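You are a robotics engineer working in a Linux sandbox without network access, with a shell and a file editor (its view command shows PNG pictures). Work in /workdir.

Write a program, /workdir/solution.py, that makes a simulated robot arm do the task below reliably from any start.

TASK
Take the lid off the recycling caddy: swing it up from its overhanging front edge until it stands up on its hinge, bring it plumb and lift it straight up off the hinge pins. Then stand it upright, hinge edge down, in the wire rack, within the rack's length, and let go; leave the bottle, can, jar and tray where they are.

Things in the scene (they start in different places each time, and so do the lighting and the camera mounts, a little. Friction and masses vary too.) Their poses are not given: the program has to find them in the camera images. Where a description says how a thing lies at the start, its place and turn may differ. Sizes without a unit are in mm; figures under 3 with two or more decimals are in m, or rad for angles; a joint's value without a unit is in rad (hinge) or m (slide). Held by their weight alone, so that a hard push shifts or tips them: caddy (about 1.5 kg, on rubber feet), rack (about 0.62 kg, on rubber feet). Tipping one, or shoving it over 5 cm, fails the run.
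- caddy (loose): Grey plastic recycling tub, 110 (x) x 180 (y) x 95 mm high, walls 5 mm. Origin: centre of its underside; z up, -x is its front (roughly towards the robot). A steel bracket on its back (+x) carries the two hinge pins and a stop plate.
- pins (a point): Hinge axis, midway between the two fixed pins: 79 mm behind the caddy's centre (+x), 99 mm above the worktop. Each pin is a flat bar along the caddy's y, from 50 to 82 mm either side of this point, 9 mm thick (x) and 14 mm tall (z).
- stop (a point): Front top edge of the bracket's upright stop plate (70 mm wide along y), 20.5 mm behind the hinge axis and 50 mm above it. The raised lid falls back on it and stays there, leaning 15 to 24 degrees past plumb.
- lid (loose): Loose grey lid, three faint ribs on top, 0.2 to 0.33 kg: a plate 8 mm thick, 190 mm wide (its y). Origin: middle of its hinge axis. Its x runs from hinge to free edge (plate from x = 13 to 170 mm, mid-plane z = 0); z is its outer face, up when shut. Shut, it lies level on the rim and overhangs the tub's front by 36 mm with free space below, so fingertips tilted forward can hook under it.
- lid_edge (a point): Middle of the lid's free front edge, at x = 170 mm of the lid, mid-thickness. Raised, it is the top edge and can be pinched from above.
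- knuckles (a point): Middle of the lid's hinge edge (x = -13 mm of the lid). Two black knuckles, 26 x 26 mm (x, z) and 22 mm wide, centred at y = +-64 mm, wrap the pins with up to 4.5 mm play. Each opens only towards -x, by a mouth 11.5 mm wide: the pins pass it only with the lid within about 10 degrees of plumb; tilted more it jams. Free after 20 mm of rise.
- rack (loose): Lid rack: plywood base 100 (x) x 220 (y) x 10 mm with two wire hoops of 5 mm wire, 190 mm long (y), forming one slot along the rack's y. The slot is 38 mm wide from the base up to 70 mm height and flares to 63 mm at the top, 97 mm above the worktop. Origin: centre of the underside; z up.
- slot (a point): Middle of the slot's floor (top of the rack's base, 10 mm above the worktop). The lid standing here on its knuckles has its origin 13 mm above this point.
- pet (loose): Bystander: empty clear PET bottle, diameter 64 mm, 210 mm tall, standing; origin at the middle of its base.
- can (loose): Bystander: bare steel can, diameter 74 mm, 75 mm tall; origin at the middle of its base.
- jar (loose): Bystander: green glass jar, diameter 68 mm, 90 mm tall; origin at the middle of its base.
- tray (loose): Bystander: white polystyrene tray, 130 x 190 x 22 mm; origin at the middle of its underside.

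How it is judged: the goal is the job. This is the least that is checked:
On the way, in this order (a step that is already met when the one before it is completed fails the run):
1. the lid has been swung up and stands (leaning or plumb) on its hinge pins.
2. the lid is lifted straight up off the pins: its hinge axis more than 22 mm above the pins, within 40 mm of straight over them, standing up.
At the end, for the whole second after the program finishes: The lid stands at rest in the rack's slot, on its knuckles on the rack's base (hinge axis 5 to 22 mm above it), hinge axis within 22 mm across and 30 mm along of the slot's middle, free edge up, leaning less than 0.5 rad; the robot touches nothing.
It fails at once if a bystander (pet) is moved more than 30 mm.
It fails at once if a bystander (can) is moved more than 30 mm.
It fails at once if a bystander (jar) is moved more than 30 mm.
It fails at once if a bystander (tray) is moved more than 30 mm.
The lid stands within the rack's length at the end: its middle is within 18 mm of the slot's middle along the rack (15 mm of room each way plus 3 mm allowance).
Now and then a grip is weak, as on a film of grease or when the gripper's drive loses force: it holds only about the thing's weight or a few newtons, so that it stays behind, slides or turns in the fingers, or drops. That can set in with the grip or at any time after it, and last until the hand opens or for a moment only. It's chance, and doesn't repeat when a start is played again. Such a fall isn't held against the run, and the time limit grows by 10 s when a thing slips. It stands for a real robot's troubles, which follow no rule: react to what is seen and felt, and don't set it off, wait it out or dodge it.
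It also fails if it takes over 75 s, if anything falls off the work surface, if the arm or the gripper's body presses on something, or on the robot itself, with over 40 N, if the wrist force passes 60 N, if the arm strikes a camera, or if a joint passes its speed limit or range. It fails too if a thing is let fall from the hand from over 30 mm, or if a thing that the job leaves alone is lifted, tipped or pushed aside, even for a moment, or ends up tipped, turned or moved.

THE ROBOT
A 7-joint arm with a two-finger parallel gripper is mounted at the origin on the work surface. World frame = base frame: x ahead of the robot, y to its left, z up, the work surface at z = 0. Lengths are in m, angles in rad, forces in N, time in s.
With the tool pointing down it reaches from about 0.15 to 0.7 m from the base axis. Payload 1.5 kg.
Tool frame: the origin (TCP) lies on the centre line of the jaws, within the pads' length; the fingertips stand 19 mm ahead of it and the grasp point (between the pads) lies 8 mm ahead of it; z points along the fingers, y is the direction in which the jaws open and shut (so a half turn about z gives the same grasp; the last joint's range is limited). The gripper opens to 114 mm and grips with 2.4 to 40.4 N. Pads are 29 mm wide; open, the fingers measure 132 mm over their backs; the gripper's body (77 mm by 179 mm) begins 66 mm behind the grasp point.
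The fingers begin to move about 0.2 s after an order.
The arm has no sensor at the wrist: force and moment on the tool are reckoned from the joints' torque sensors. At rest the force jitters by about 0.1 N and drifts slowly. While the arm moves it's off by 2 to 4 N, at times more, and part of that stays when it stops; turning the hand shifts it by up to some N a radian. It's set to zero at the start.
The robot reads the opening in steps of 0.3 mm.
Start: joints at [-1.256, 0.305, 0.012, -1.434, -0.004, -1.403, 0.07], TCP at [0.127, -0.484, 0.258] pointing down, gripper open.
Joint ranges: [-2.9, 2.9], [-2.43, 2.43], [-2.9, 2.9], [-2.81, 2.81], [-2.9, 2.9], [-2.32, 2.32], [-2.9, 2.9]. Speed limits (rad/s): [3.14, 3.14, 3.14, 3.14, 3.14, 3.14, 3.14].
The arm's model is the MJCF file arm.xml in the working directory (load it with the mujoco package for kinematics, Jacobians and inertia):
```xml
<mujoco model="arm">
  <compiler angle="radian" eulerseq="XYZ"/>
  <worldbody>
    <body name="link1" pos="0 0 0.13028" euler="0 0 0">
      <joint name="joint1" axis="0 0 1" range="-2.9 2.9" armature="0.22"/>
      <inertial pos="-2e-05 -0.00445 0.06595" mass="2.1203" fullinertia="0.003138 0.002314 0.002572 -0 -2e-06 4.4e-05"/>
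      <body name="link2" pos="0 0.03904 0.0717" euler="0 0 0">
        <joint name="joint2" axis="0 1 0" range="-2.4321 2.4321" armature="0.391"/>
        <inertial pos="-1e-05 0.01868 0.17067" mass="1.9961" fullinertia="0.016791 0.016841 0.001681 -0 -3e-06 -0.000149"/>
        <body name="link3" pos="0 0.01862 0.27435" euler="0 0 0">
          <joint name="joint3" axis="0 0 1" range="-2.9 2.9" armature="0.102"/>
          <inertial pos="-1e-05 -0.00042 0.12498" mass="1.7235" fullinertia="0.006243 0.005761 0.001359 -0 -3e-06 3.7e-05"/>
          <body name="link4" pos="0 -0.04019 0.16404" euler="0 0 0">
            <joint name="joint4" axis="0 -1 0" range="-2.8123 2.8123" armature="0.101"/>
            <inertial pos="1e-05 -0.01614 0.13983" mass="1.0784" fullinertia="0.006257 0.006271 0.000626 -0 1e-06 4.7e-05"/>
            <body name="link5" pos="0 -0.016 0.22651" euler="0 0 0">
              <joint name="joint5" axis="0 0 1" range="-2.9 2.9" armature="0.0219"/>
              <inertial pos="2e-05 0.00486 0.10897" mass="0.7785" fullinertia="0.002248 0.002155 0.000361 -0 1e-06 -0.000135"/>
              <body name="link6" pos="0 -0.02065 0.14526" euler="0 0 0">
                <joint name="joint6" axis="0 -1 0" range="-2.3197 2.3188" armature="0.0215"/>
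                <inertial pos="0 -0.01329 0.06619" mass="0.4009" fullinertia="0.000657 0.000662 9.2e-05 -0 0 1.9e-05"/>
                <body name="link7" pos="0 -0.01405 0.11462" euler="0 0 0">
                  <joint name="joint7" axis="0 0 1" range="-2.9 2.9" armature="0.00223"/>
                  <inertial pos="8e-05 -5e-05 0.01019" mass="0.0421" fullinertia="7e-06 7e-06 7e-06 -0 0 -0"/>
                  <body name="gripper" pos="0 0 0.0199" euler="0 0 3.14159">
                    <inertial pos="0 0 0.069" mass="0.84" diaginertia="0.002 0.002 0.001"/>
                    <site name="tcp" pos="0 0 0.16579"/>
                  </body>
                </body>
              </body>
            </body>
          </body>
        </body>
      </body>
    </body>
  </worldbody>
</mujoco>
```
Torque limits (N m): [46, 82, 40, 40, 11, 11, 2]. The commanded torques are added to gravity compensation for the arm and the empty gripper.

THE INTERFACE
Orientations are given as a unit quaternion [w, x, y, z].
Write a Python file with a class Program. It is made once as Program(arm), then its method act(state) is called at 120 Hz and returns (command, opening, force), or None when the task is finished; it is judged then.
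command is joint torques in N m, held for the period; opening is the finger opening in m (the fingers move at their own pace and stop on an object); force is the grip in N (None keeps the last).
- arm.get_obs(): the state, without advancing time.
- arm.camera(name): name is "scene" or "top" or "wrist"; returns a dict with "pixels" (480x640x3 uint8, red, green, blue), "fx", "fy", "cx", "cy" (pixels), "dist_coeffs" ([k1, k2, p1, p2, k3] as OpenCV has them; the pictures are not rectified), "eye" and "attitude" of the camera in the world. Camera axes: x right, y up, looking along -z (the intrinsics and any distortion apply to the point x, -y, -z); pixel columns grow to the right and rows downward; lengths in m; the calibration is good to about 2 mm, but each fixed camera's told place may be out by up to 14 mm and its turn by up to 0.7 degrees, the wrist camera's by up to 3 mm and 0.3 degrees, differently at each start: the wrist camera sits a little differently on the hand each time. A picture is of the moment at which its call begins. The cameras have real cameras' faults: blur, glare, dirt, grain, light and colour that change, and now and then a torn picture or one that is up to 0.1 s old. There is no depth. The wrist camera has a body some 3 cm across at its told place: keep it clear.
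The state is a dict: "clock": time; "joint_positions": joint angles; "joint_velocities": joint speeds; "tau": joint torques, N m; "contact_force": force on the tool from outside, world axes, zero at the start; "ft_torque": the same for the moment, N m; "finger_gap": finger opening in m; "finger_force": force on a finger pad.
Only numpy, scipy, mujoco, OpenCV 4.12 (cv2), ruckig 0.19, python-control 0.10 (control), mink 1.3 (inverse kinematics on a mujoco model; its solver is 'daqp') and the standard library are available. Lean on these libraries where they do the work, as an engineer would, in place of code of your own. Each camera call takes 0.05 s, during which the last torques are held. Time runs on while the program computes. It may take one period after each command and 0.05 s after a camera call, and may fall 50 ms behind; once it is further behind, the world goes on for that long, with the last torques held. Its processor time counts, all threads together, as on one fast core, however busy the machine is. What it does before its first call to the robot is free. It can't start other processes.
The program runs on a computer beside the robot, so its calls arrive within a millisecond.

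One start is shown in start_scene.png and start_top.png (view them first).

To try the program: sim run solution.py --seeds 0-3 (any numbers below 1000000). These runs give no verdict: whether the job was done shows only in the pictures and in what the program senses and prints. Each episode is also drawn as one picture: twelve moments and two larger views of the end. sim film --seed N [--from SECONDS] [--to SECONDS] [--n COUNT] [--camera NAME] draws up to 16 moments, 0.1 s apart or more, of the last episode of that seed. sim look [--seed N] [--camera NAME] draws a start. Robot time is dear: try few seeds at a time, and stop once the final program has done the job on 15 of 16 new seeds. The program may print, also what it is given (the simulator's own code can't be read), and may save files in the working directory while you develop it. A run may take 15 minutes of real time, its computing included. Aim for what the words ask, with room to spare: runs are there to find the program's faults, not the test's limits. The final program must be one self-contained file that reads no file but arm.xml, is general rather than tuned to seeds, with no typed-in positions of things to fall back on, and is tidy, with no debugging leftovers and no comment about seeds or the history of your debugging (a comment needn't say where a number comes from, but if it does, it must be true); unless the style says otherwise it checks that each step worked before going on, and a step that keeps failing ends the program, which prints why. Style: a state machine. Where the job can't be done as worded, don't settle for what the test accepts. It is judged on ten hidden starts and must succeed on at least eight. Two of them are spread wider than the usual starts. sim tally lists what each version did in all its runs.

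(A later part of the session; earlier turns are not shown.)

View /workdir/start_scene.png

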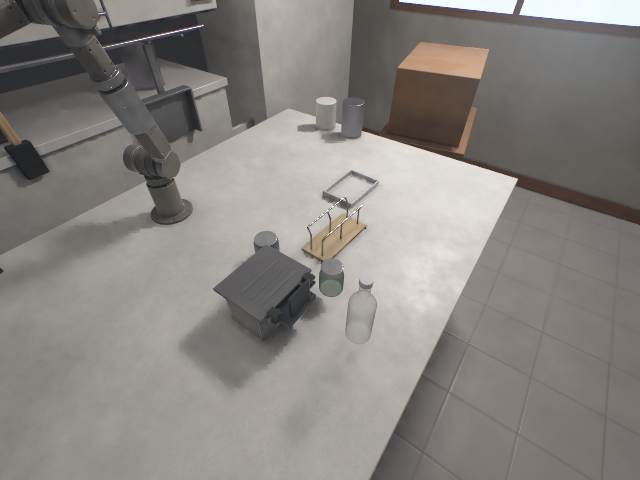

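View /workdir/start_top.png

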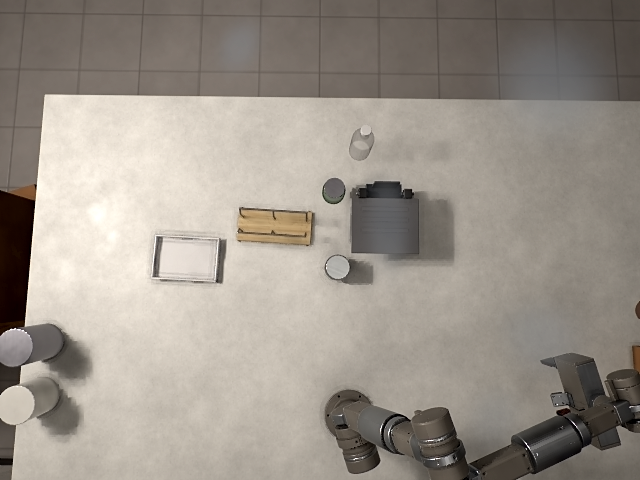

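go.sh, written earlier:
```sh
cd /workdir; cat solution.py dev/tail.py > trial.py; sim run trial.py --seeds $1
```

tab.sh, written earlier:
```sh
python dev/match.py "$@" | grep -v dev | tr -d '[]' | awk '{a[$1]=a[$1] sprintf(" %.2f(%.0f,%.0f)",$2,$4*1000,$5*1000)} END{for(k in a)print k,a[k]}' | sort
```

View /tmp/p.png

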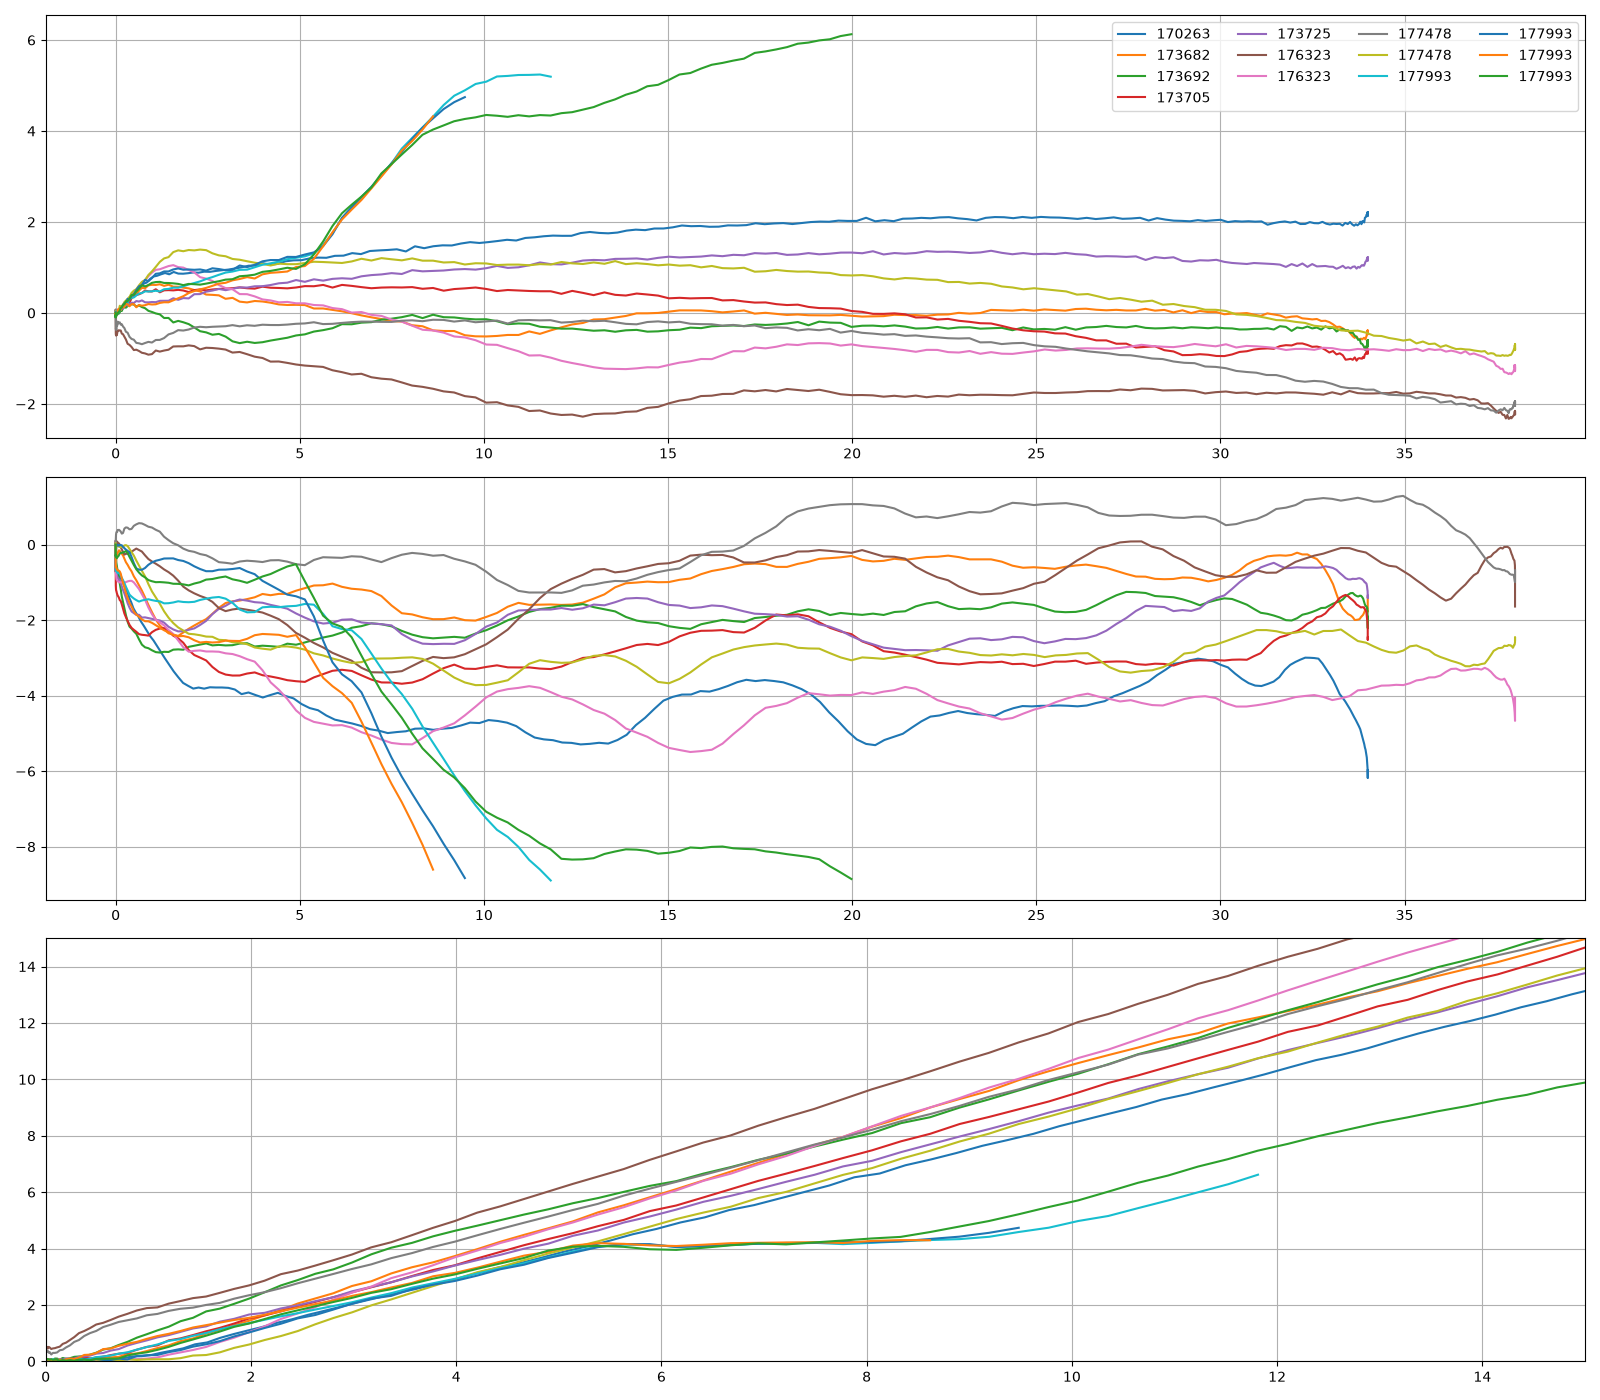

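```bash
cd /workdir; python - <<'E'
s=open('solution.py').read()
def rep(a,b):
    global s
    assert s.count(a)==1,a
    s=s.replace(a,b)
rep("LID_SEEN, LID_SEEN_IN_RACK = 0.24, 0.33     # least scores; the rack's rails resemble the lid","LID_SEEN, KNUCKLES_SEEN = 0.24, 0.10    # least scores of true matches")
rep('''def steps(low''','''def find_knuckles(view, slot):
    """The pair of black knuckles on the rack's base: (contrast, offset along the slot)."""
    step = 0.001
    along, across = steps(-0.16, 0.16, step), steps(-KNUCKLE, KNUCKLE, step)
    origin, axes = slot.frame(SEATED + KNUCKLE / 2)
    points = origin + along[:, None, None] * axes[:, 1] + across[:, None] * axes[:, 0]
    profile = view.sample(DARKNESS, view.project(points)).mean(1)
    width, apart = round(KNUCKLE_WIDTH / step), round(KNUCKLE_OFFSET / step)
    dark = uniform_filter1d(profile, width)
    dark -= np.maximum(np.roll(dark, width), np.roll(dark, -width))
    pair = np.minimum(np.roll(dark, apart), np.roll(dark, -apart))
    best = np.argmax(np.where(np.abs(along) < 0.06, pair, -np.inf))
    return pair[best], along[best]


def steps(low''')
rep("from scipy.optimize","from scipy.ndimage import uniform_filter1d\nfrom scipy.optimize")
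rep("RACK_FLOOR, RACK_TOP =","KNUCKLE_WIDTH, KNUCKLE_OFFSET = 0.022, 0.064\nRACK_FLOOR, RACK_TOP =")
rep("JAM_FORCE, TOUCH","PIN_SEARCH = (0.0, 0.002, -0.002, 0.004, -0.004, 0.006, -0.006)     # across the pins\nJAM_FORCE, TOUCH")
a=s.index("    def lift(self)");b=s.index("        yield from self.update_slip()\n        if self.slip > SLIP")
s=s[:a]+'''    def lift(self):
        """Straight up. While the knuckles catch, step across the pins to find their mouths."""
        robot, (start, height, _) = self.robot, self.stand
        robot.load = LID_WEIGHT
        for offset in PIN_SEARCH:
            place = start.moved(offset)
            if offset:
                print(f"LIFT: the lid is caught; trying {1000 * offset:+.0f} mm across.")
                yield from robot.travel(self.grasp.pose(place, height + 0.0005), 0.03)
                yield from robot.wait(0.2)
            if (yield from self.rise_freely(self.grasp.pose(place, height + LIFT))):
                break
        else:
            yield from robot.travel(self.grasp.pose(start, height), 0.03)
            raise Failure("the lid does not come free")
        self.stand = Stand(place, height, 0.0)
        if not self.holding():
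            return self.retry("the lid left the fingers", self.next_check())
'''+s[b:]
rep('''    def set_down(self''','''    def rise_freely(self, goal):
        """Rise to a goal, or stop and return False as soon as the lid catches.

        The hand's lag behind its path shows a catch sooner than the force estimate does,
        well before the pull could tip the caddy.
        """
        robot, trail = self.robot, []
        start, calm = robot.pose.z, robot.force[2]

        def caught():
            z = robot.pose.z
            lag = z - robot.hand_frame()[0][2]
            if z > start + 0.002:
                trail.append((z, lag))
            least = min((then for height, then in trail if height > z - 0.003), default=lag)
            return lag - least > 0.0015 or calm - robot.force[2] > JAM_FORCE

        robot.yielding = True
        free = yield from robot.move(goal, 0.035, caught)
        robot.yielding = False
        return free

    def set_down(self''')
rep("        self.jams = 0\n","")
rep("# after a jam or a slip","# after a slip")
open('solution.py','w').write(s)
E
cat > /tmp/kn.py <<'E'
import sys;sys.path.insert(0,'.')
from solution import *
import pickle,glob
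for f in sorted(glob.glob('dev/run_*'))[1:]:
    log,shots,h,sl,g=pickle.load(open(f,'rb'))
    print(f,*['%s %.2f %.3f'%(s,*find_knuckles(View(r),Place(*sl))) for c,s,st,r in shots if s in('FIND_RACK','CHECK_RACK','RELEASE')])
E
python /tmp/kn.py
cat > dev/fault3.py <<'E'

# ======== experiment: map the offsets at which the knuckles pass the pins ========
_Logged = Program
class Program(_Logged):
    def lift(s):
        R = s.robot; R.load = LID_WEIGHT; res = []
        for o in (0, 1, -1, 2, -2, 3, -3, 1.5, -1.5, 2.5, -2.5):
            p = s.hinge.moved(o * 1e-3)
            yield from R.travel(s.grasp.pose(p, PIN_HEIGHT + 0.0005), 0.03); yield from R.wait(0.2)
            free = yield from s.rise_freely(s.grasp.pose(p, PIN_HEIGHT + 0.012))
            res.append((o, free))
            if free: yield from R.travel(s.grasp.pose(p, PIN_HEIGHT + 0.002), 0.03)
        print(sorted(res))
        yield from R.travel(s.grasp.pose(s.hinge.moved(-0.004), PIN_HEIGHT + 0.0005), 0.03); yield from R.wait(0.2)
        s.stand = s.stand._replace(place=s.hinge.moved(-0.004))
        return (yield from super().lift())
E
cat solution.py dev/tail.py dev/fault3.py > trial.py; sim run trial.py --seeds 9-10; python dev/lifts.py $(ls dev/run_* | tail -n 2)
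```

```text
dev/run_17992170263.pkl FIND_RACK -0.01 0.001 FIND_RACK 0.00 -0.052 RELEASE 0.19 0.002
dev/run_17992173682.pkl FIND_RACK -0.01 -0.017 CHECK_RACK 0.17 -0.001
dev/run_17992173692.pkl FIND_RACK -0.01 -0.052 CHECK_RACK 0.10 -0.009
dev/run_17992173705.pkl FIND_RACK -0.01 -0.026 CHECK_RACK 0.25 -0.006
dev/run_17992173725.pkl FIND_RACK -0.00 -0.021 CHECK_RACK 0.40 0.005
dev/run_17992176323.pkl FIND_RACK -0.03 0.012 CHECK_RACK 0.17 0.027 CHECK_RACK 0.18 0.027
dev/run_17992177478.pkl FIND_RACK -0.02 0.005 CHECK_RACK 0.24 0.028
dev/run_17992177993.pkl FIND_RACK 0.01 -0.027
seed 9: stopped at 58.46 s: the program stopped with an error, or used up its computing time (58.46 s, 0.24 s of it while the program computed)
  peaks (forces smoothed over 0.04 s; joint_speed as a share of its limit): {'wrist_N': 10.33, 'joint_speed': 0.64}
  printed:
    Traceback (most recent call last):
      File "/workdir/trial.py", line 922, in act
        r = super().act(st); R = s.robot
      File "/workdir/trial.py", line 588, in act
        next(self.step)
        ~~~~^^^^^^^^^^^
      File "/workdir/trial.py", line 880, in check_rack
        seen = stance.score > LID_SEEN_IN_RACK
                              ^^^^^^^^^^^^^^^^
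    NameError: name 'LID_SEEN_IN_RACK' is not defined
    0.55 -> FIND_RACK
      measure rack 0.44 0.7 [0.6109 0.0791 0.1815]
    3.88 -> FIND_LID
      measure lid 0.54 0.825 [ 0.4609 -0.194   0.1222]
      measure lid 0.52 1.0 [ 0.4601 -0.1983  0.1215]
    8.33 -> SWING
      see 0.5263 0.0000 -0.0020 -0.0030 0.2980
    17.56 -> GRIP
      see 0.5120 -0.0005 -0.0020 0.0000 0.0000
    20.25 -> LIFT
    [(-3, False), (-2.5, False), (-2, False), (-1.5, False), (-1, True), (0, True), (1, True), (1.5, False), (2, False), (2.5, False), (3, False)]
    LIFT: the lid is caught; trying +2 mm across.
    LIFT: the lid is caught; trying -2 mm across.
    LIFT: the lid is caught; trying +4 mm across.
      see 0.5127 -0.0005 -0.0020 0.0000 0.0000
    50.38 -> CARRY
    52.27 -> LOWER
      see 0.5742 -0.0005 -0.0020 -0.0010 0.0000
      short 0.001
    54.76 -> RELEASE
    57.23 -> CHECK_RACK
      see 0.4559 0.0000 -0.0035 0.0000 -0.0060
seed 10: stopped at 60.35 s: the program stopped with an error, or used up its computing time (60.35 s, 0.25 s of it while the program computed)
  peaks (forces smoothed over 0.04 s; joint_speed as a share of its limit): {'wrist_N': 10.01, 'joint_speed': 0.64}
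  printed:
    Traceback (most recent call last):
      File "/workdir/trial.py", line 922, in act
        r = super().act(st); R = s.robot
      File "/workdir/trial.py", line 588, in act
        next(self.step)
        ~~~~^^^^^^^^^^^
      File "/workdir/trial.py", line 880, in check_rack
        seen = stance.score > LID_SEEN_IN_RACK
                              ^^^^^^^^^^^^^^^^
    NameError: name 'LID_SEEN_IN_RACK' is not defined
    0.56 -> FIND_RACK
      measure rack 0.37 0.7 [ 0.6079 -0.1458  0.1533]
    3.46 -> FIND_LID
      measure lid 0.63 1.0 [ 0.4729  0.1457 -0.1531]
      measure lid 0.73 0.975 [ 0.4668  0.1468 -0.1532]
    7.99 -> SWING
      see 0.3590 0.0000 -0.0010 0.0000 0.3140
    17.45 -> GRIP
      see 0.5010 -0.0022 -0.0010 0.0000 0.0000
    20.14 -> LIFT
    [(-3, False), (-2.5, False), (-2, False), (-1.5, False), (-1, False), (0, True), (1, True), (1.5, True), (2, False), (2.5, False), (3, False)]
    LIFT: the lid is caught; trying +2 mm across.
    LIFT: the lid is caught; trying -2 mm across.
    LIFT: the lid is caught; trying +4 mm across.
      see 0.4771 -0.0028 -0.0010 -0.0030 0.0000
    51.65 -> CARRY
    53.61 -> LOWER
      see 0.3309 -0.0025 -0.0010 -0.0100 0.0000
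      short -0.0056
    56.62 -> RELEASE
    59.07 -> CHECK_RACK
      see 0.3328 0.0000 0.0010 0.0000 -0.0180
seed 9 drawn, picture: /workdir/pics/film_13_9.png
seed 10 drawn, picture: /workdir/pics/film_13_10.png
2 run
```

```bash
cd /workdir; python - <<'E'
s=open('solution.py').read()
def rep(a,b):
    global s
    assert s.count(a)==1,a
    s=s.replace(a,b)
rep("= 0.24, 0.10 ","= 0.24, 0.05 ")
rep("PIN_SEARCH = (0.0, 0.002, -0.002, 0.004, -0.004, 0.006, -0.006)     # across the pins","PIN_SEARCH = 0.0015 * np.array([0, 1, -1, 2, -2, 3, -3, 4, -4])     # offsets across the pins")
rep("{1000 * offset:+.0f}","{1000 * offset:+.1f}")
rep("goal.shifted([0, 0, -0.008])","goal.shifted([0, 0, -0.014])")
rep('''        stance = yield from self.see_lid(
            lambda: self.slot.frame(SEATED), ABOVE_PALM,
            along=steps(-0.05, 0.05, 0.0015), lean=steps(-0.42, 0.42, 0.006))
        seen = stance.score > LID_SEEN_IN_RACK
''','''        for _ in range(2):
            contrast, roughly = yield from self.robot.look(
                "wrist", lambda view: find_knuckles(view, self.slot))
            print('  knuckles %.2f %.3f' % (contrast, roughly))
            if contrast > KNUCKLES_SEEN:
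                break
        stance = yield from self.see_lid(
            lambda: self.slot.frame(SEATED), ABOVE_PALM,
            along=roughly + steps(-0.012, 0.012, 0.001), lean=steps(-0.42, 0.42, 0.006))
        seen = contrast > KNUCKLES_SEEN and stance.score > LID_SEEN
''')
open('solution.py','w').write(s)
s=open('dev/fault2.py').read()
a=s.index("    def enter");b=s.index("    def lower");open('dev/fault2.py','w').write(s[:a]+s[b:])
E
python -m pyflakes solution.py 2>&1 | head; cat solution.py dev/tail.py dev/fault1.py > trial.py; sim run trial.py --seeds 11; cat solution.py dev/tail.py dev/fault2.py > trial.py; sim run trial.py --seeds 12;  python dev/show.py
```

View /tmp/m.png

```text
seed 11: ran (46.12 s, 0.27 s of it while the program computed)
  peaks (forces smoothed over 0.04 s; joint_speed as a share of its limit): {'wrist_N': 3.28, 'joint_speed': 0.64}
  printed:
    0.56 -> FIND_RACK
      measure rack 0.42 0.8 [ 0.3839 -0.2355 -0.1639]
    2.79 -> FIND_LID
      measure lid 0.66 0.975 [ 0.4082  0.2898 -0.2078]
      measure lid 0.73 1.0 [ 0.41    0.2881 -0.2086]
    7.85 -> SWING
      see 0.4330 0.0000 -0.0010 -0.0030 0.3100
    16.73 -> GRIP
      see 0.3987 -0.0002 -0.0017 0.0000 0.0000
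    19.43 -> LIFT
      see 0.4608 -0.0002 -0.0017 -0.0390 0.0000
    LIFT: the lid slipped 39 mm; going to PUT_BACK.
    21.74 -> PUT_BACK
    23.78 -> GRIP
      see 0.4294 -0.0002 0.0045 0.0000 0.0000
    25.77 -> LIFT
      see 0.4667 -0.0002 0.0045 -0.0100 0.0000
    LIFT: the lid slipped 10 mm; going to PUT_BACK.
    27.68 -> PUT_BACK
    30.83 -> GRIP
      see 0.4363 -0.0005 0.0048 0.0000 0.0000
    32.73 -> LIFT
      see 0.3575 -0.0002 0.0048 -0.0110 0.0000
    LIFT: the lid slipped 11 mm; going to PUT_BACK.
    34.64 -> PUT_BACK
    37.74 -> GRIP
      see 0.3970 -0.0005 0.0048 0.0000 0.0000
    39.63 -> LIFT
      see 0.4011 -0.0002 0.0048 -0.0110 0.0000
    LIFT: the lid slipped 11 mm; going to PUT_BACK.
    41.55 -> PUT_BACK
    44.64 -> GRIP
    Stopped in GRIP: this step has already been tried 4 times.
    dev/run_17992180757.pkl
seed 11 drawn, picture: /workdir/pics/film_14_11.png
1 run
seed 12: ran (47.18 s, 0.12 s of it while the program computed)
  peaks (forces smoothed over 0.04 s; joint_speed as a share of its limit): {'wrist_N': 4.86, 'joint_speed': 0.65}
  printed:
    0.42 -> FIND_RACK
      measure rack 0.58 0.7 [ 0.6071  0.2735 -0.1719]
    4.79 -> FIND_LID
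      measure lid 0.49 0.975 [ 0.4552 -0.2816 -0.1419]
      measure lid 0.57 0.925 [ 0.4579 -0.2851 -0.1429]
    10.11 -> SWING
      see 0.5733 0.0000 -0.0010 0.0000 0.3260
    19.35 -> GRIP
      see 0.5794 0.0005 -0.0012 0.0000 0.0000
    22.03 -> LIFT
      see 0.5903 0.0005 -0.0012 0.0000 0.0000
    23.95 -> CARRY
    27.10 -> LOWER
    LOWER: the lid dropped; going to CHECK_RACK.
    29.05 -> CHECK_RACK
      knuckles 0.33 -0.001
      see 0.3209 0.0000 -0.0010 0.0000 0.0240
    CHECK_RACK: the lid may have fallen into the rack; going to CAGE.
    32.59 -> CAGE
    35.59 -> GRIP
      see 0.4117 0.0005 -0.0005 0.0000 0.0000
    38.01 -> LIFT
      see 0.4644 0.0005 -0.0005 -0.0010 0.0000
    39.92 -> LOWER
      see 0.4431 0.0005 -0.0005 -0.0010 0.0000
      short -0.0011
    41.96 -> RELEASE
    44.42 -> CHECK_RACK
      knuckles 0.35 0.002
      see 0.4300 0.0000 0.0000 0.0000 0.0060
    45.72 -> DONE
    The lid stands in the rack.
    dev/run_17992181901.pkl
seed 12 drawn, picture: /workdir/pics/film_15_12.png
1 run
```

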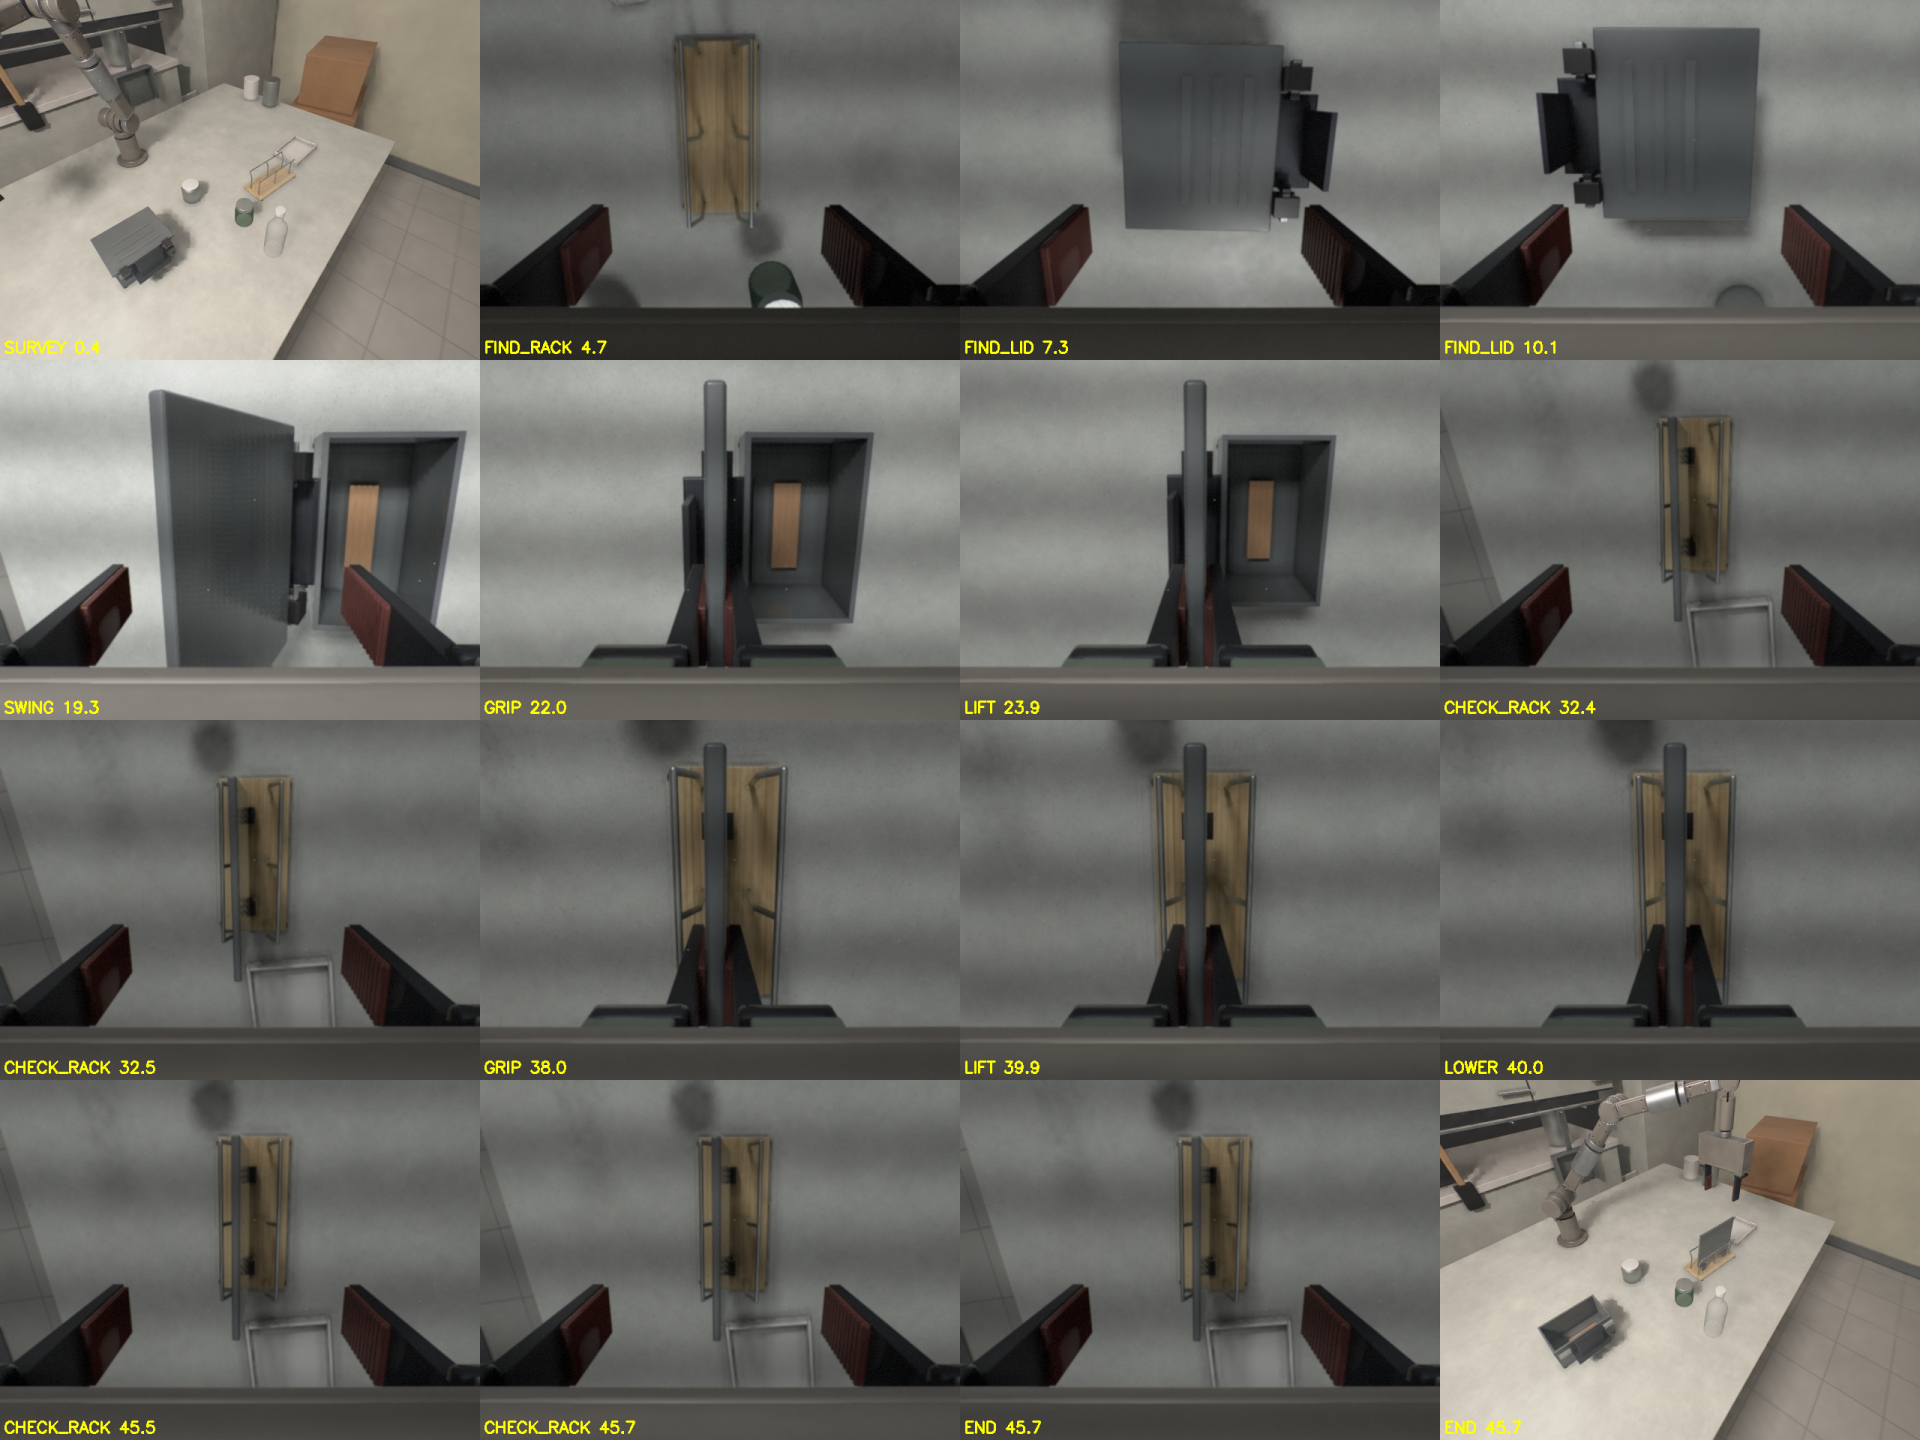

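```bash
cd /workdir; cat > /tmp/z.py <<'E'
import pickle,glob,cv2,numpy as np,sys
ims=[]
for f in sys.argv[1:]:
    for c,s,st,r in pickle.load(open(f,'rb'))[1]:
        if s in('GRIP','LIFT','CARRY','LOWER'):ims.append(cv2.resize(r['pixels'][:200,270:370,::-1],None,fx=2.4,fy=3,interpolation=cv2.INTER_NEAREST))
cv2.imwrite('/tmp/m.png',np.hstack(ims))
E
python /tmp/z.py dev/run_17992180757.pkl
```

View /tmp/m.png

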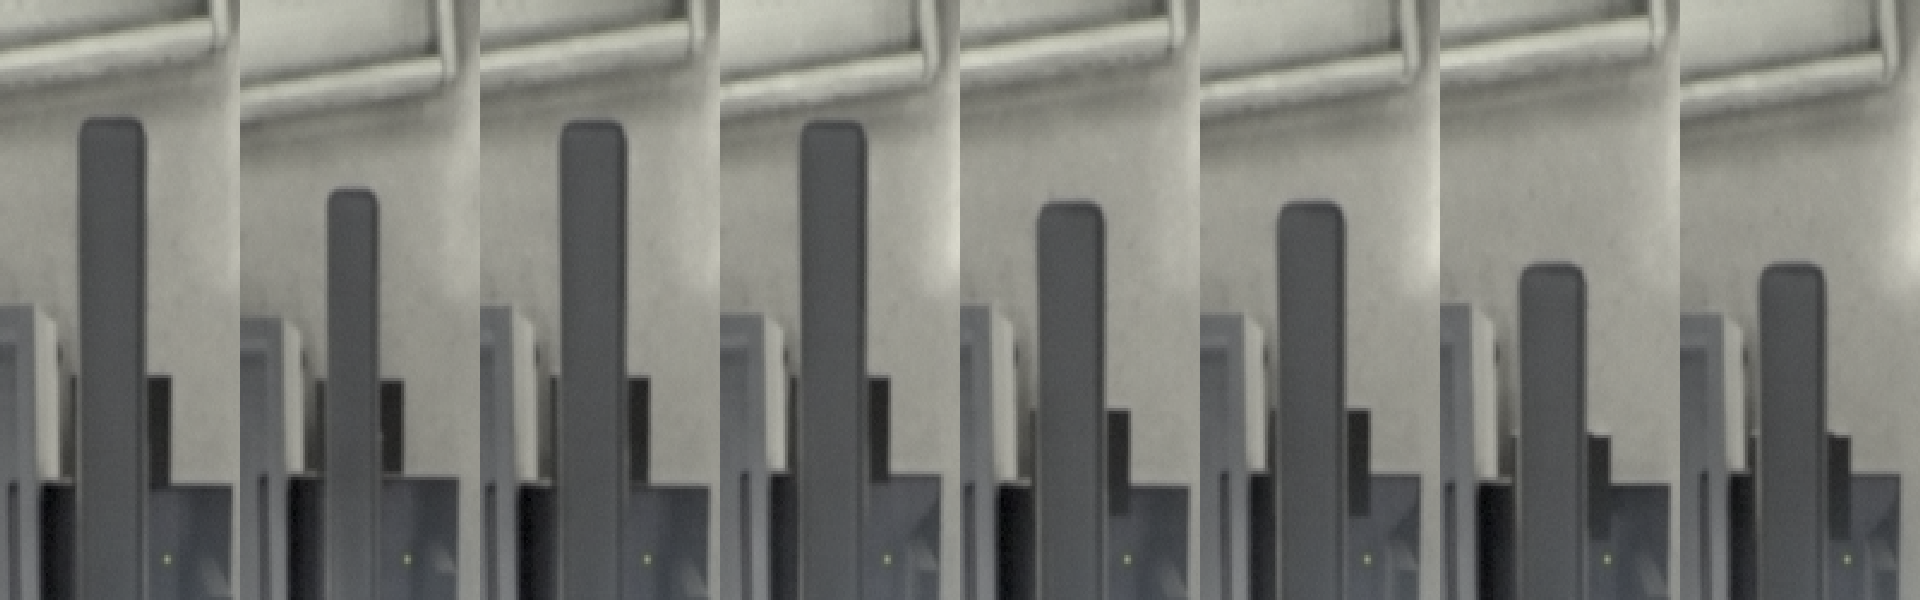

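```bash
cd /workdir; python - <<'E'
s=open('solution.py').read()
def rep(a,b):
    global s
    assert s.count(a)==1,a
    s=s.replace(a,b)
rep('''    for k, end_i, end_j in product(range(3), (0, 1), (0, 1)):
''','''    # The long edges' last few millimetres count separately, so that a match needs real corners.
    stretches = [(k, 0.1, 0.9) for k in range(3)] + [(1, 0.012, 0.045), (1, 0.955, 0.988)]
    for (k, first, last), end_i, end_j in product(stretches, (0, 1), (0, 1)):
''')
rep("np.linspace(0.1, 0.9, len(edge))","np.linspace(first, last, len(edge))")
rep("fewer than three are","fewer than five are");rep("weights / 3, 1.0","weights / 5, 1.0")
rep("= 0.009, 0.010","= 0.012, 0.010")
rep('''        result = interpret(View(self.arm.camera(camera)))
''','''        view = View(self.arm.camera(camera))
        if camera == "wrist":
            view.eye = view.eye - self.hand_frame()[1] @ self.camera_error
        result = interpret(view)
''')
rep('''        self.parked = False

    @property''','''        self.parked = False
        self.camera_error = np.zeros(3)         # of the wrist camera's told place, in the hand

    @property''')
rep('''        self.slot = yield from self.measure(RACK_BASE, guess, -np.copysign(np.pi / 2, guess.y))
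''','''        self.slot = yield from self.measure(RACK_BASE, guess, -np.copysign(np.pi / 2, guess.y))
        self.slot_seen_with = self.robot.hand_frame()[1]
''')
rep('''        self.hinge = Place(*np.mean([first, second], 0)).moved(LID_CENTRE)
''','''        middle = Place(*np.mean([first, second], 0))
        error = (second.point() - middle.point()) @ self.robot.hand_frame()[1]
        self.robot.camera_error = error
        self.slot = Place(*(self.slot.point() - self.slot_seen_with @ error)[:2], self.slot.yaw)
        self.hinge = middle.moved(LID_CENTRE)
''')
rep("which cancels the camera's offset","which shows the camera's error")
rep("        self.gripped = None ","        self.slot_seen_with = None              # the hand's axes when the rack was measured\n        self.gripped = None ")
rep("along=steps(-0.012, 0.012, 0.00025))","along=steps(-0.015, 0.015, 0.00025))")
rep("across=steps(-0.005, 0.005, 0.00025)","across=steps(-0.004, 0.004, 0.00025)")
rep('''    def holding(self):''','''    def target(self):
        """Where the hand must go for the lid, as it was gripped, to be centred in the rack."""
        return self.slot.moved(0.0, -self.gripped.along if self.gripped.score > LID_SEEN else 0.0)

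    def holding(self):''')
rep('''self.grasp.carry_pose(self.slot.moved(-0.03), height),
                      self.grasp.carry_pose(self.slot, height))''','''self.grasp.carry_pose(self.target().moved(-0.03), height),
                      self.grasp.carry_pose(self.target(), height))''')
rep("self.stand = Stand(self.slot, SEATED, 0.0)\n        yield from self.update_slip()","self.stand = Stand(self.target(), SEATED, 0.0)\n        yield from self.update_slip()")
rep("self.grasp.pose(self.slot, SEATED + self.slip + 0.012)","self.grasp.pose(self.target(), SEATED + self.slip + 0.012)")
rep("self.set_down(self.slot, SEATED)","self.set_down(self.target(), SEATED)")
open('solution.py','w').write(s)
E
sed -i 's/along=steps(-0.012, 0.012, 0.00025)/along=steps(-0.015, 0.015, 0.00025)/' dev/match.py; sh dev/tab.sh $(ls dev/run_* | tail -n +2)
```

```text
CARRY  0.51(0,-5)
CHECK_CADDY  0.13(-8,0) 0.15(-1,3)
CHECK_RACK  0.30(-0,0) 0.44(-2,0) 0.35(-4,0) 0.46(4,0) 0.49(24,0) 0.49(24,0) 0.40(24,0) 0.30(24,0) 0.31(24,0) 0.44(-0,0) 0.44(-0,0)
FIND_LID  0.17(-6,-3) 0.12(9,-3) 0.13(-1,3) 0.15(-9,-3) 0.15(1,-3) 0.11(9,-3) 0.21(9,3) 0.19(-7,-3) 0.15(-8,-3) 0.15(9,-3) 0.11(9,-3) 0.12(8,-3) 0.09(9,-3) 0.15(8,-3) 0.16(9,0) 0.19(-9,0) 0.12(-2,3) 0.17(9,-3) 0.16(-9,0) 0.15(-9,-3)
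FIND_RACK  0.25(-50,0) 0.28(46,0) 0.32(-41,0) 0.35(43,0) 0.38(-41,0) 0.37(-50,0) 0.31(-48,0) 0.30(36,0) 0.29(13,0) 0.23(44,0)
GRIP  0.37(0,0) 0.47(1,0) 0.57(-2,0) 0.58(-2,0) 0.46(2,0) 0.44(2,0) 0.41(2,0) 0.47(2,0) 0.46(1,0) 0.53(-2,0) 0.52(-1,0) 0.52(-1,0) 0.50(0,0) 0.44(-2,0) 0.43(-2,0) 0.39(-8,0) 0.33(-13,0) 0.59(-1,0) 0.45(1,0)
LIFT  0.35(0,-7) 0.38(1,-2) 0.58(-2,0) 0.61(-2,0) 0.41(2,0) 0.45(2,-39) 0.42(2,0) 0.53(2,-41) 0.53(1,0) 0.53(-2,-39) 0.41(-2,-1) 0.46(-8,-3) 0.35(-13,-3) 0.61(-1,-1) 0.51(1,0)
LOWER  0.43(0,1) 0.63(1,-2) 0.55(-2,-8) 0.65(-2,-1) 0.54(2,-1) 0.41(2,0) 0.66(1,0) 0.50(1,0)
RELEASE  0.47(1,0)
SWING  0.28(1,-3) 0.40(1,-3) 0.47(-3,3) 0.60(-1,0) 0.42(2,-3) 0.46(2,0) 0.42(2,-3) 0.48(-2,-3) 0.40(-1,-3) 0.56(-1,0)
```

```bash
cd /workdir; cat > /tmp/pr.py <<'E'
import sys;sys.path.insert(0,'.')
from solution import *
import pickle,glob
import matplotlib;matplotlib.use('Agg');import matplotlib.pyplot as P
K=Kinematics();P.figure(figsize=(15,8));rs=steps(-.048,.004,.001)
for f in sorted(glob.glob('dev/run_*'))[1:]:
    log,shots,h,sl,g=pickle.load(open(f,'rb'));g=Grasp(*g)
    for c,s,st,r in shots:
        if s not in('GRIP','LIFT','LOWER','CARRY'):continue
        v=View(r);fr=g.lid_frame(*K.hand_frame(st['joint_positions']))
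        if s=='GRIP':G=match_upright_lid(v,fr,ABOVE_FINGERS,across=steps(-0.004, 0.004, 0.00025), along=steps(-0.015, 0.015, 0.00025));continue
        sc=np.array([match_upright_lid(v,fr,ABOVE_FINGERS,along=G.along,across=G.across + steps(-0.0009, 0.0009, 0.0003),rise=x).score for x in rs])
        P.plot(rs*1e3,sc/sc.max(),'-' if s=='LIFT' else ':')
P.grid();P.tight_layout();P.savefig('/tmp/p.png')
E
python /tmp/pr.py
```

View /tmp/p.png

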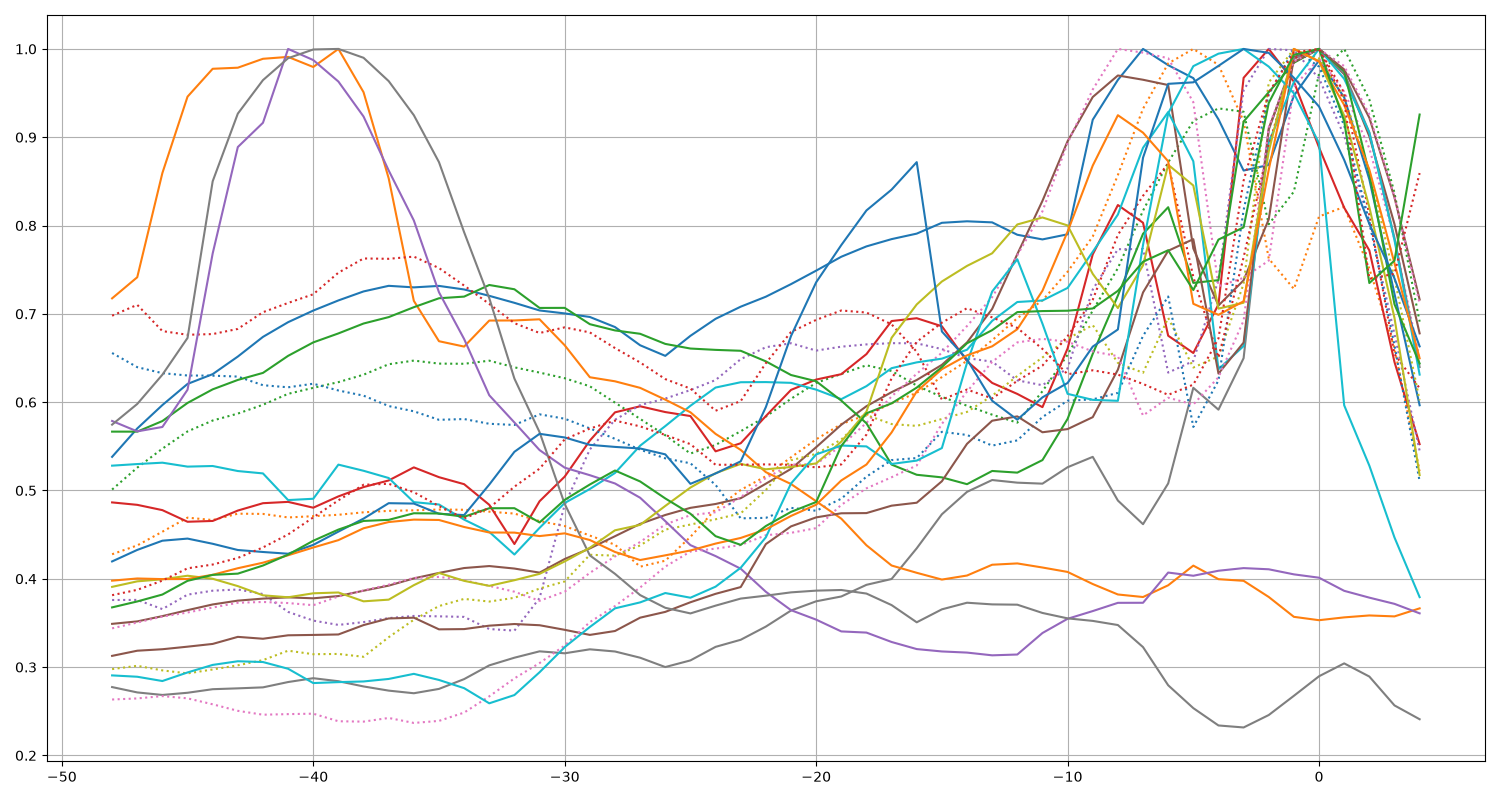

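```bash
cd /workdir; python - <<'E'
s=open('solution.py').read()
def rep(a,b):
    global s
    assert s.count(a)==1,a
    s=s.replace(a,b)
a=s.index("    def see_lid");b=s.index("    def target")
s=s[:a]+'''    def see_lid(self, match):
        """The stance that match() finds in the wrist picture; a poor picture is retaken."""
        stance = yield from self.robot.look("wrist", match)
        if stance.score < LID_SEEN:
            stance = max(stance, (yield from self.robot.look("wrist", match)))
        print('  see', ' '.join('%.4f' % v for v in stance))
        return stance

    def match_in_hand(self, view, **grid):
        frame = self.grasp.lid_frame(*self.robot.hand_frame())
        return match_upright_lid(view, frame, ABOVE_FINGERS, **grid)

    def update_slip(self):
        """Highlights on the lid's rounded end mimic small slips, so "unmoved" is favoured."""
        def match(view):
            unmoved, best = (
                self.match_in_hand(view, across=self.gripped.across + steps(-0.001, 0.001, 0.00025),
                                   along=self.gripped.along, rise=rise)
                for rise in (steps(-0.001, 0.001, 0.001) - self.slip,
                             steps(-GRIP_DEPTH, 0.0, 0.001)))
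            return unmoved if unmoved.score > 0.7 * best.score else best
        self.slip = max(-(yield from self.see_lid(match)).rise, 0.0)

'''+s[b:]
rep('''        stance = yield from self.see_lid(
            lambda: self.hinge.frame(PIN_HEIGHT), ABOVE_PALM, along=steps(-0.009, 0.009, 0.001),
            rise=[-0.003, 0.0, 0.003], lean=steps(0.15, 0.5, 0.004))''','''        stance = yield from self.see_lid(lambda view: match_upright_lid(
            view, self.hinge.frame(PIN_HEIGHT), ABOVE_PALM, along=steps(-0.009, 0.009, 0.001),
            rise=[-0.003, 0.0, 0.003], lean=steps(0.15, 0.5, 0.004)))''')
rep('''        self.gripped = yield from self.see_lid(
            self.held_frame, ABOVE_FINGERS,
            across=steps(-0.004, 0.004, 0.00025), along=steps(-0.015, 0.015, 0.00025))''','''        self.gripped = yield from self.see_lid(lambda view: self.match_in_hand(
            view, across=steps(-0.004, 0.004, 0.00025), along=steps(-0.015, 0.015, 0.00025)))''')
rep('''        stance = yield from self.see_lid(
            lambda: self.slot.frame(SEATED), ABOVE_PALM,
            along=roughly + steps(-0.012, 0.012, 0.001), lean=steps(-0.42, 0.42, 0.006))''','''        stance = yield from self.see_lid(lambda view: match_upright_lid(
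            view, self.slot.frame(SEATED), ABOVE_PALM,
            along=roughly + steps(-0.012, 0.012, 0.001), lean=steps(-0.42, 0.42, 0.006)))''')
rep("LID_SEEN, KNUCKLES_SEEN = 0.24","LID_SEEN, KNUCKLES_SEEN = 0.22")
open('solution.py','w').write(s)
E
python -m pyflakes solution.py; sh dev/go.sh 13-20 | grep -v -e '->' -e drawn
```

```text
seed 13: ran (31.96 s, 0.23 s of it while the program computed)
  peaks (forces smoothed over 0.04 s; joint_speed as a share of its limit): {'wrist_N': 8.62, 'joint_speed': 0.64}
  printed:
      measure rack 0.52 0.7 [ 0.4962  0.1106 -0.2188]
      measure lid 0.71 0.95 [ 0.4915 -0.2677 -0.1063]
      measure lid 0.72 1.0 [ 0.4884 -0.2719 -0.1066]
      see 0.5857 0.0000 0.0030 -0.0030 0.3260
      see 0.5187 0.0008 0.0033 0.0000 0.0000
      see 0.5332 0.0008 0.0033 0.0000 0.0000
      see 0.6686 0.0005 0.0033 -0.0010 0.0000
      short 0.0009
      knuckles 0.16 -0.008
      see 0.3786 0.0000 -0.0020 0.0000 0.0000
    The lid stands in the rack.
    dev/run_17992183730.pkl
seed 14: ran (33.62 s, 0.23 s of it while the program computed)
  peaks (forces smoothed over 0.04 s; joint_speed as a share of its limit): {'wrist_N': 6.46, 'joint_speed': 0.65}
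  printed:
      measure rack 0.53 0.975 [0.6115 0.2388 0.0919]
      measure lid 0.61 0.95 [ 0.4835 -0.1276  0.1615]
      measure lid 0.57 0.9 [ 0.4846 -0.1283  0.1553]
      see 0.5756 0.0000 0.0010 0.0000 0.3020
      see 0.6282 -0.0005 0.0010 0.0000 0.0000
      see 0.6361 -0.0005 0.0010 0.0000 0.0000
      see 0.4058 -0.0002 0.0010 0.0010 0.0000
      short 0.002
      knuckles 0.26 0.001
      see 0.3765 0.0000 -0.0020 0.0000 0.0000
    The lid stands in the rack.
    dev/run_17992183744.pkl
seed 15: ran (31.71 s, 0.17 s of it while the program computed)
  peaks (forces smoothed over 0.04 s; joint_speed as a share of its limit): {'wrist_N': 4.3, 'joint_speed': 0.64}
  printed:
      measure rack 0.46 0.75 [ 0.468  -0.283  -0.0703]
      measure lid 0.65 0.95 [ 0.4573  0.1759 -0.2013]
      measure lid 0.68 0.95 [ 0.4501  0.1792 -0.2012]
      see 0.5788 0.0000 0.0010 -0.0030 0.3180
      see 0.5885 0.0008 0.0008 0.0000 0.0000
      see 0.5429 0.0008 0.0008 0.0000 0.0000
      see 0.5026 0.0003 0.0008 -0.0010 0.0000
      short 0.0011
      knuckles 0.15 0.003
      see 0.4215 0.0000 0.0010 0.0000 0.0000
    The lid stands in the rack.
    dev/run_17992183729.pkl
seed 16: ran (33.32 s, 0.22 s of it while the program computed)
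  peaks (forces smoothed over 0.04 s; joint_speed as a share of its limit): {'wrist_N': 9.25, 'joint_speed': 0.64}
  printed:
      measure rack 0.48 0.725 [0.5434 0.22   0.1518]
      measure lid 0.55 1.0 [ 0.4874 -0.3242 -0.069 ]
      measure lid 0.55 1.0 [ 0.4892 -0.3242 -0.0682]
      see 0.5080 0.0000 0.0010 -0.0030 0.3500
      see 0.6087 0.0003 0.0020 0.0000 0.0000
      see 0.6166 0.0003 0.0020 0.0000 0.0000
      see 0.4441 0.0003 0.0020 0.0000 0.0000
      short 0.0023
      knuckles 0.25 0.003
      see 0.4376 0.0000 0.0000 0.0000 0.0000
    The lid stands in the rack.
    dev/run_17992183754.pkl
seed 17: ran (31.87 s, 0.29 s of it while the program computed)
  peaks (forces smoothed over 0.04 s; joint_speed as a share of its limit): {'wrist_N': 4.88, 'joint_speed': 0.64}
  printed:
      measure rack 0.59 0.725 [ 0.4448 -0.1698  0.0467]
      measure lid 0.72 1.0 [ 0.5618  0.2053 -0.0613]
      measure lid 0.66 0.975 [ 0.5611  0.2119 -0.0626]
      see 0.5119 0.0000 0.0010 0.0000 0.2940
      see 0.6307 -0.0005 0.0008 0.0000 0.0000
      see 0.6034 -0.0005 0.0008 0.0000 0.0000
      see 0.6258 -0.0005 0.0008 0.0000 0.0000
      short 0.0022
      knuckles 0.21 0.003
      see 0.5595 0.0000 0.0010 0.0000 0.0000
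    The lid stands in the rack.
    dev/run_17992184191.pkl
seed 18: ran (32.22 s, 0.17 s of it while the program computed)
  peaks (forces smoothed over 0.04 s; joint_speed as a share of its limit): {'wrist_N': 7.12, 'joint_speed': 0.65}
  printed:
      measure rack 0.24 0.675 [0.5479 0.134  0.0348]
      measure lid 0.74 1.0 [ 0.471  -0.2093 -0.1883]
      measure lid 0.67 1.0 [ 0.4716 -0.2092 -0.1861]
      see 0.4892 0.0000 0.0010 0.0000 0.3100
      see 0.5615 -0.0002 0.0000 0.0000 0.0000
      see 0.5697 -0.0002 0.0000 0.0000 0.0000
      see 0.5372 -0.0002 0.0000 -0.0010 0.0000
      short 0.001
      knuckles 0.33 -0.001
      see 0.5393 0.0000 -0.0010 0.0000 0.0000
    The lid stands in the rack.
    dev/run_17992184204.pkl
seed 19: ran (33.29 s, 0.24 s of it while the program computed)
  peaks (forces smoothed over 0.04 s; joint_speed as a share of its limit): {'wrist_N': 5.5, 'joint_speed': 0.64}
  printed:
      measure rack 0.47 0.75 [0.5036 0.3021 0.0115]
      measure lid 0.57 1.0 [ 0.5701 -0.1674 -0.1996]
      measure lid 0.65 0.975 [ 0.574  -0.1715 -0.1969]
      see 0.5825 0.0000 0.0020 -0.0030 0.3260
      see 0.5524 -0.0002 0.0023 0.0000 0.0000
      see 0.5461 -0.0002 0.0023 -0.0010 0.0000
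      see 0.5745 -0.0002 0.0023 -0.0020 0.0000
      short 0.0023
      knuckles 0.24 0.004
      see 0.4665 0.0000 -0.0020 0.0000 0.0000
    The lid stands in the rack.
    dev/run_17992184235.pkl
seed 20: ran (33.0 s, 0.22 s of it while the program computed)
  peaks (forces smoothed over 0.04 s; joint_speed as a share of its limit): {'wrist_N': 8.77, 'joint_speed': 0.64}
  printed:
      measure rack 0.42 0.95 [0.4232 0.2477 0.2192]
      measure lid 0.64 0.975 [ 0.549  -0.1659  0.0096]
      measure lid 0.76 0.95 [ 0.5512 -0.1679  0.0099]
      see 0.5038 0.0000 -0.0000 -0.0030 0.3420
      see 0.5667 -0.0002 0.0008 0.0000 0.0000
      see 0.6160 -0.0002 0.0008 0.0000 0.0000
      see 0.5654 -0.0002 0.0008 0.0000 0.0000
      short 0.002
      knuckles 0.42 0.001
      see 0.5674 0.0000 0.0000 0.0000 0.0000
    The lid stands in the rack.
    dev/run_17992184219.pkl
8 run
```

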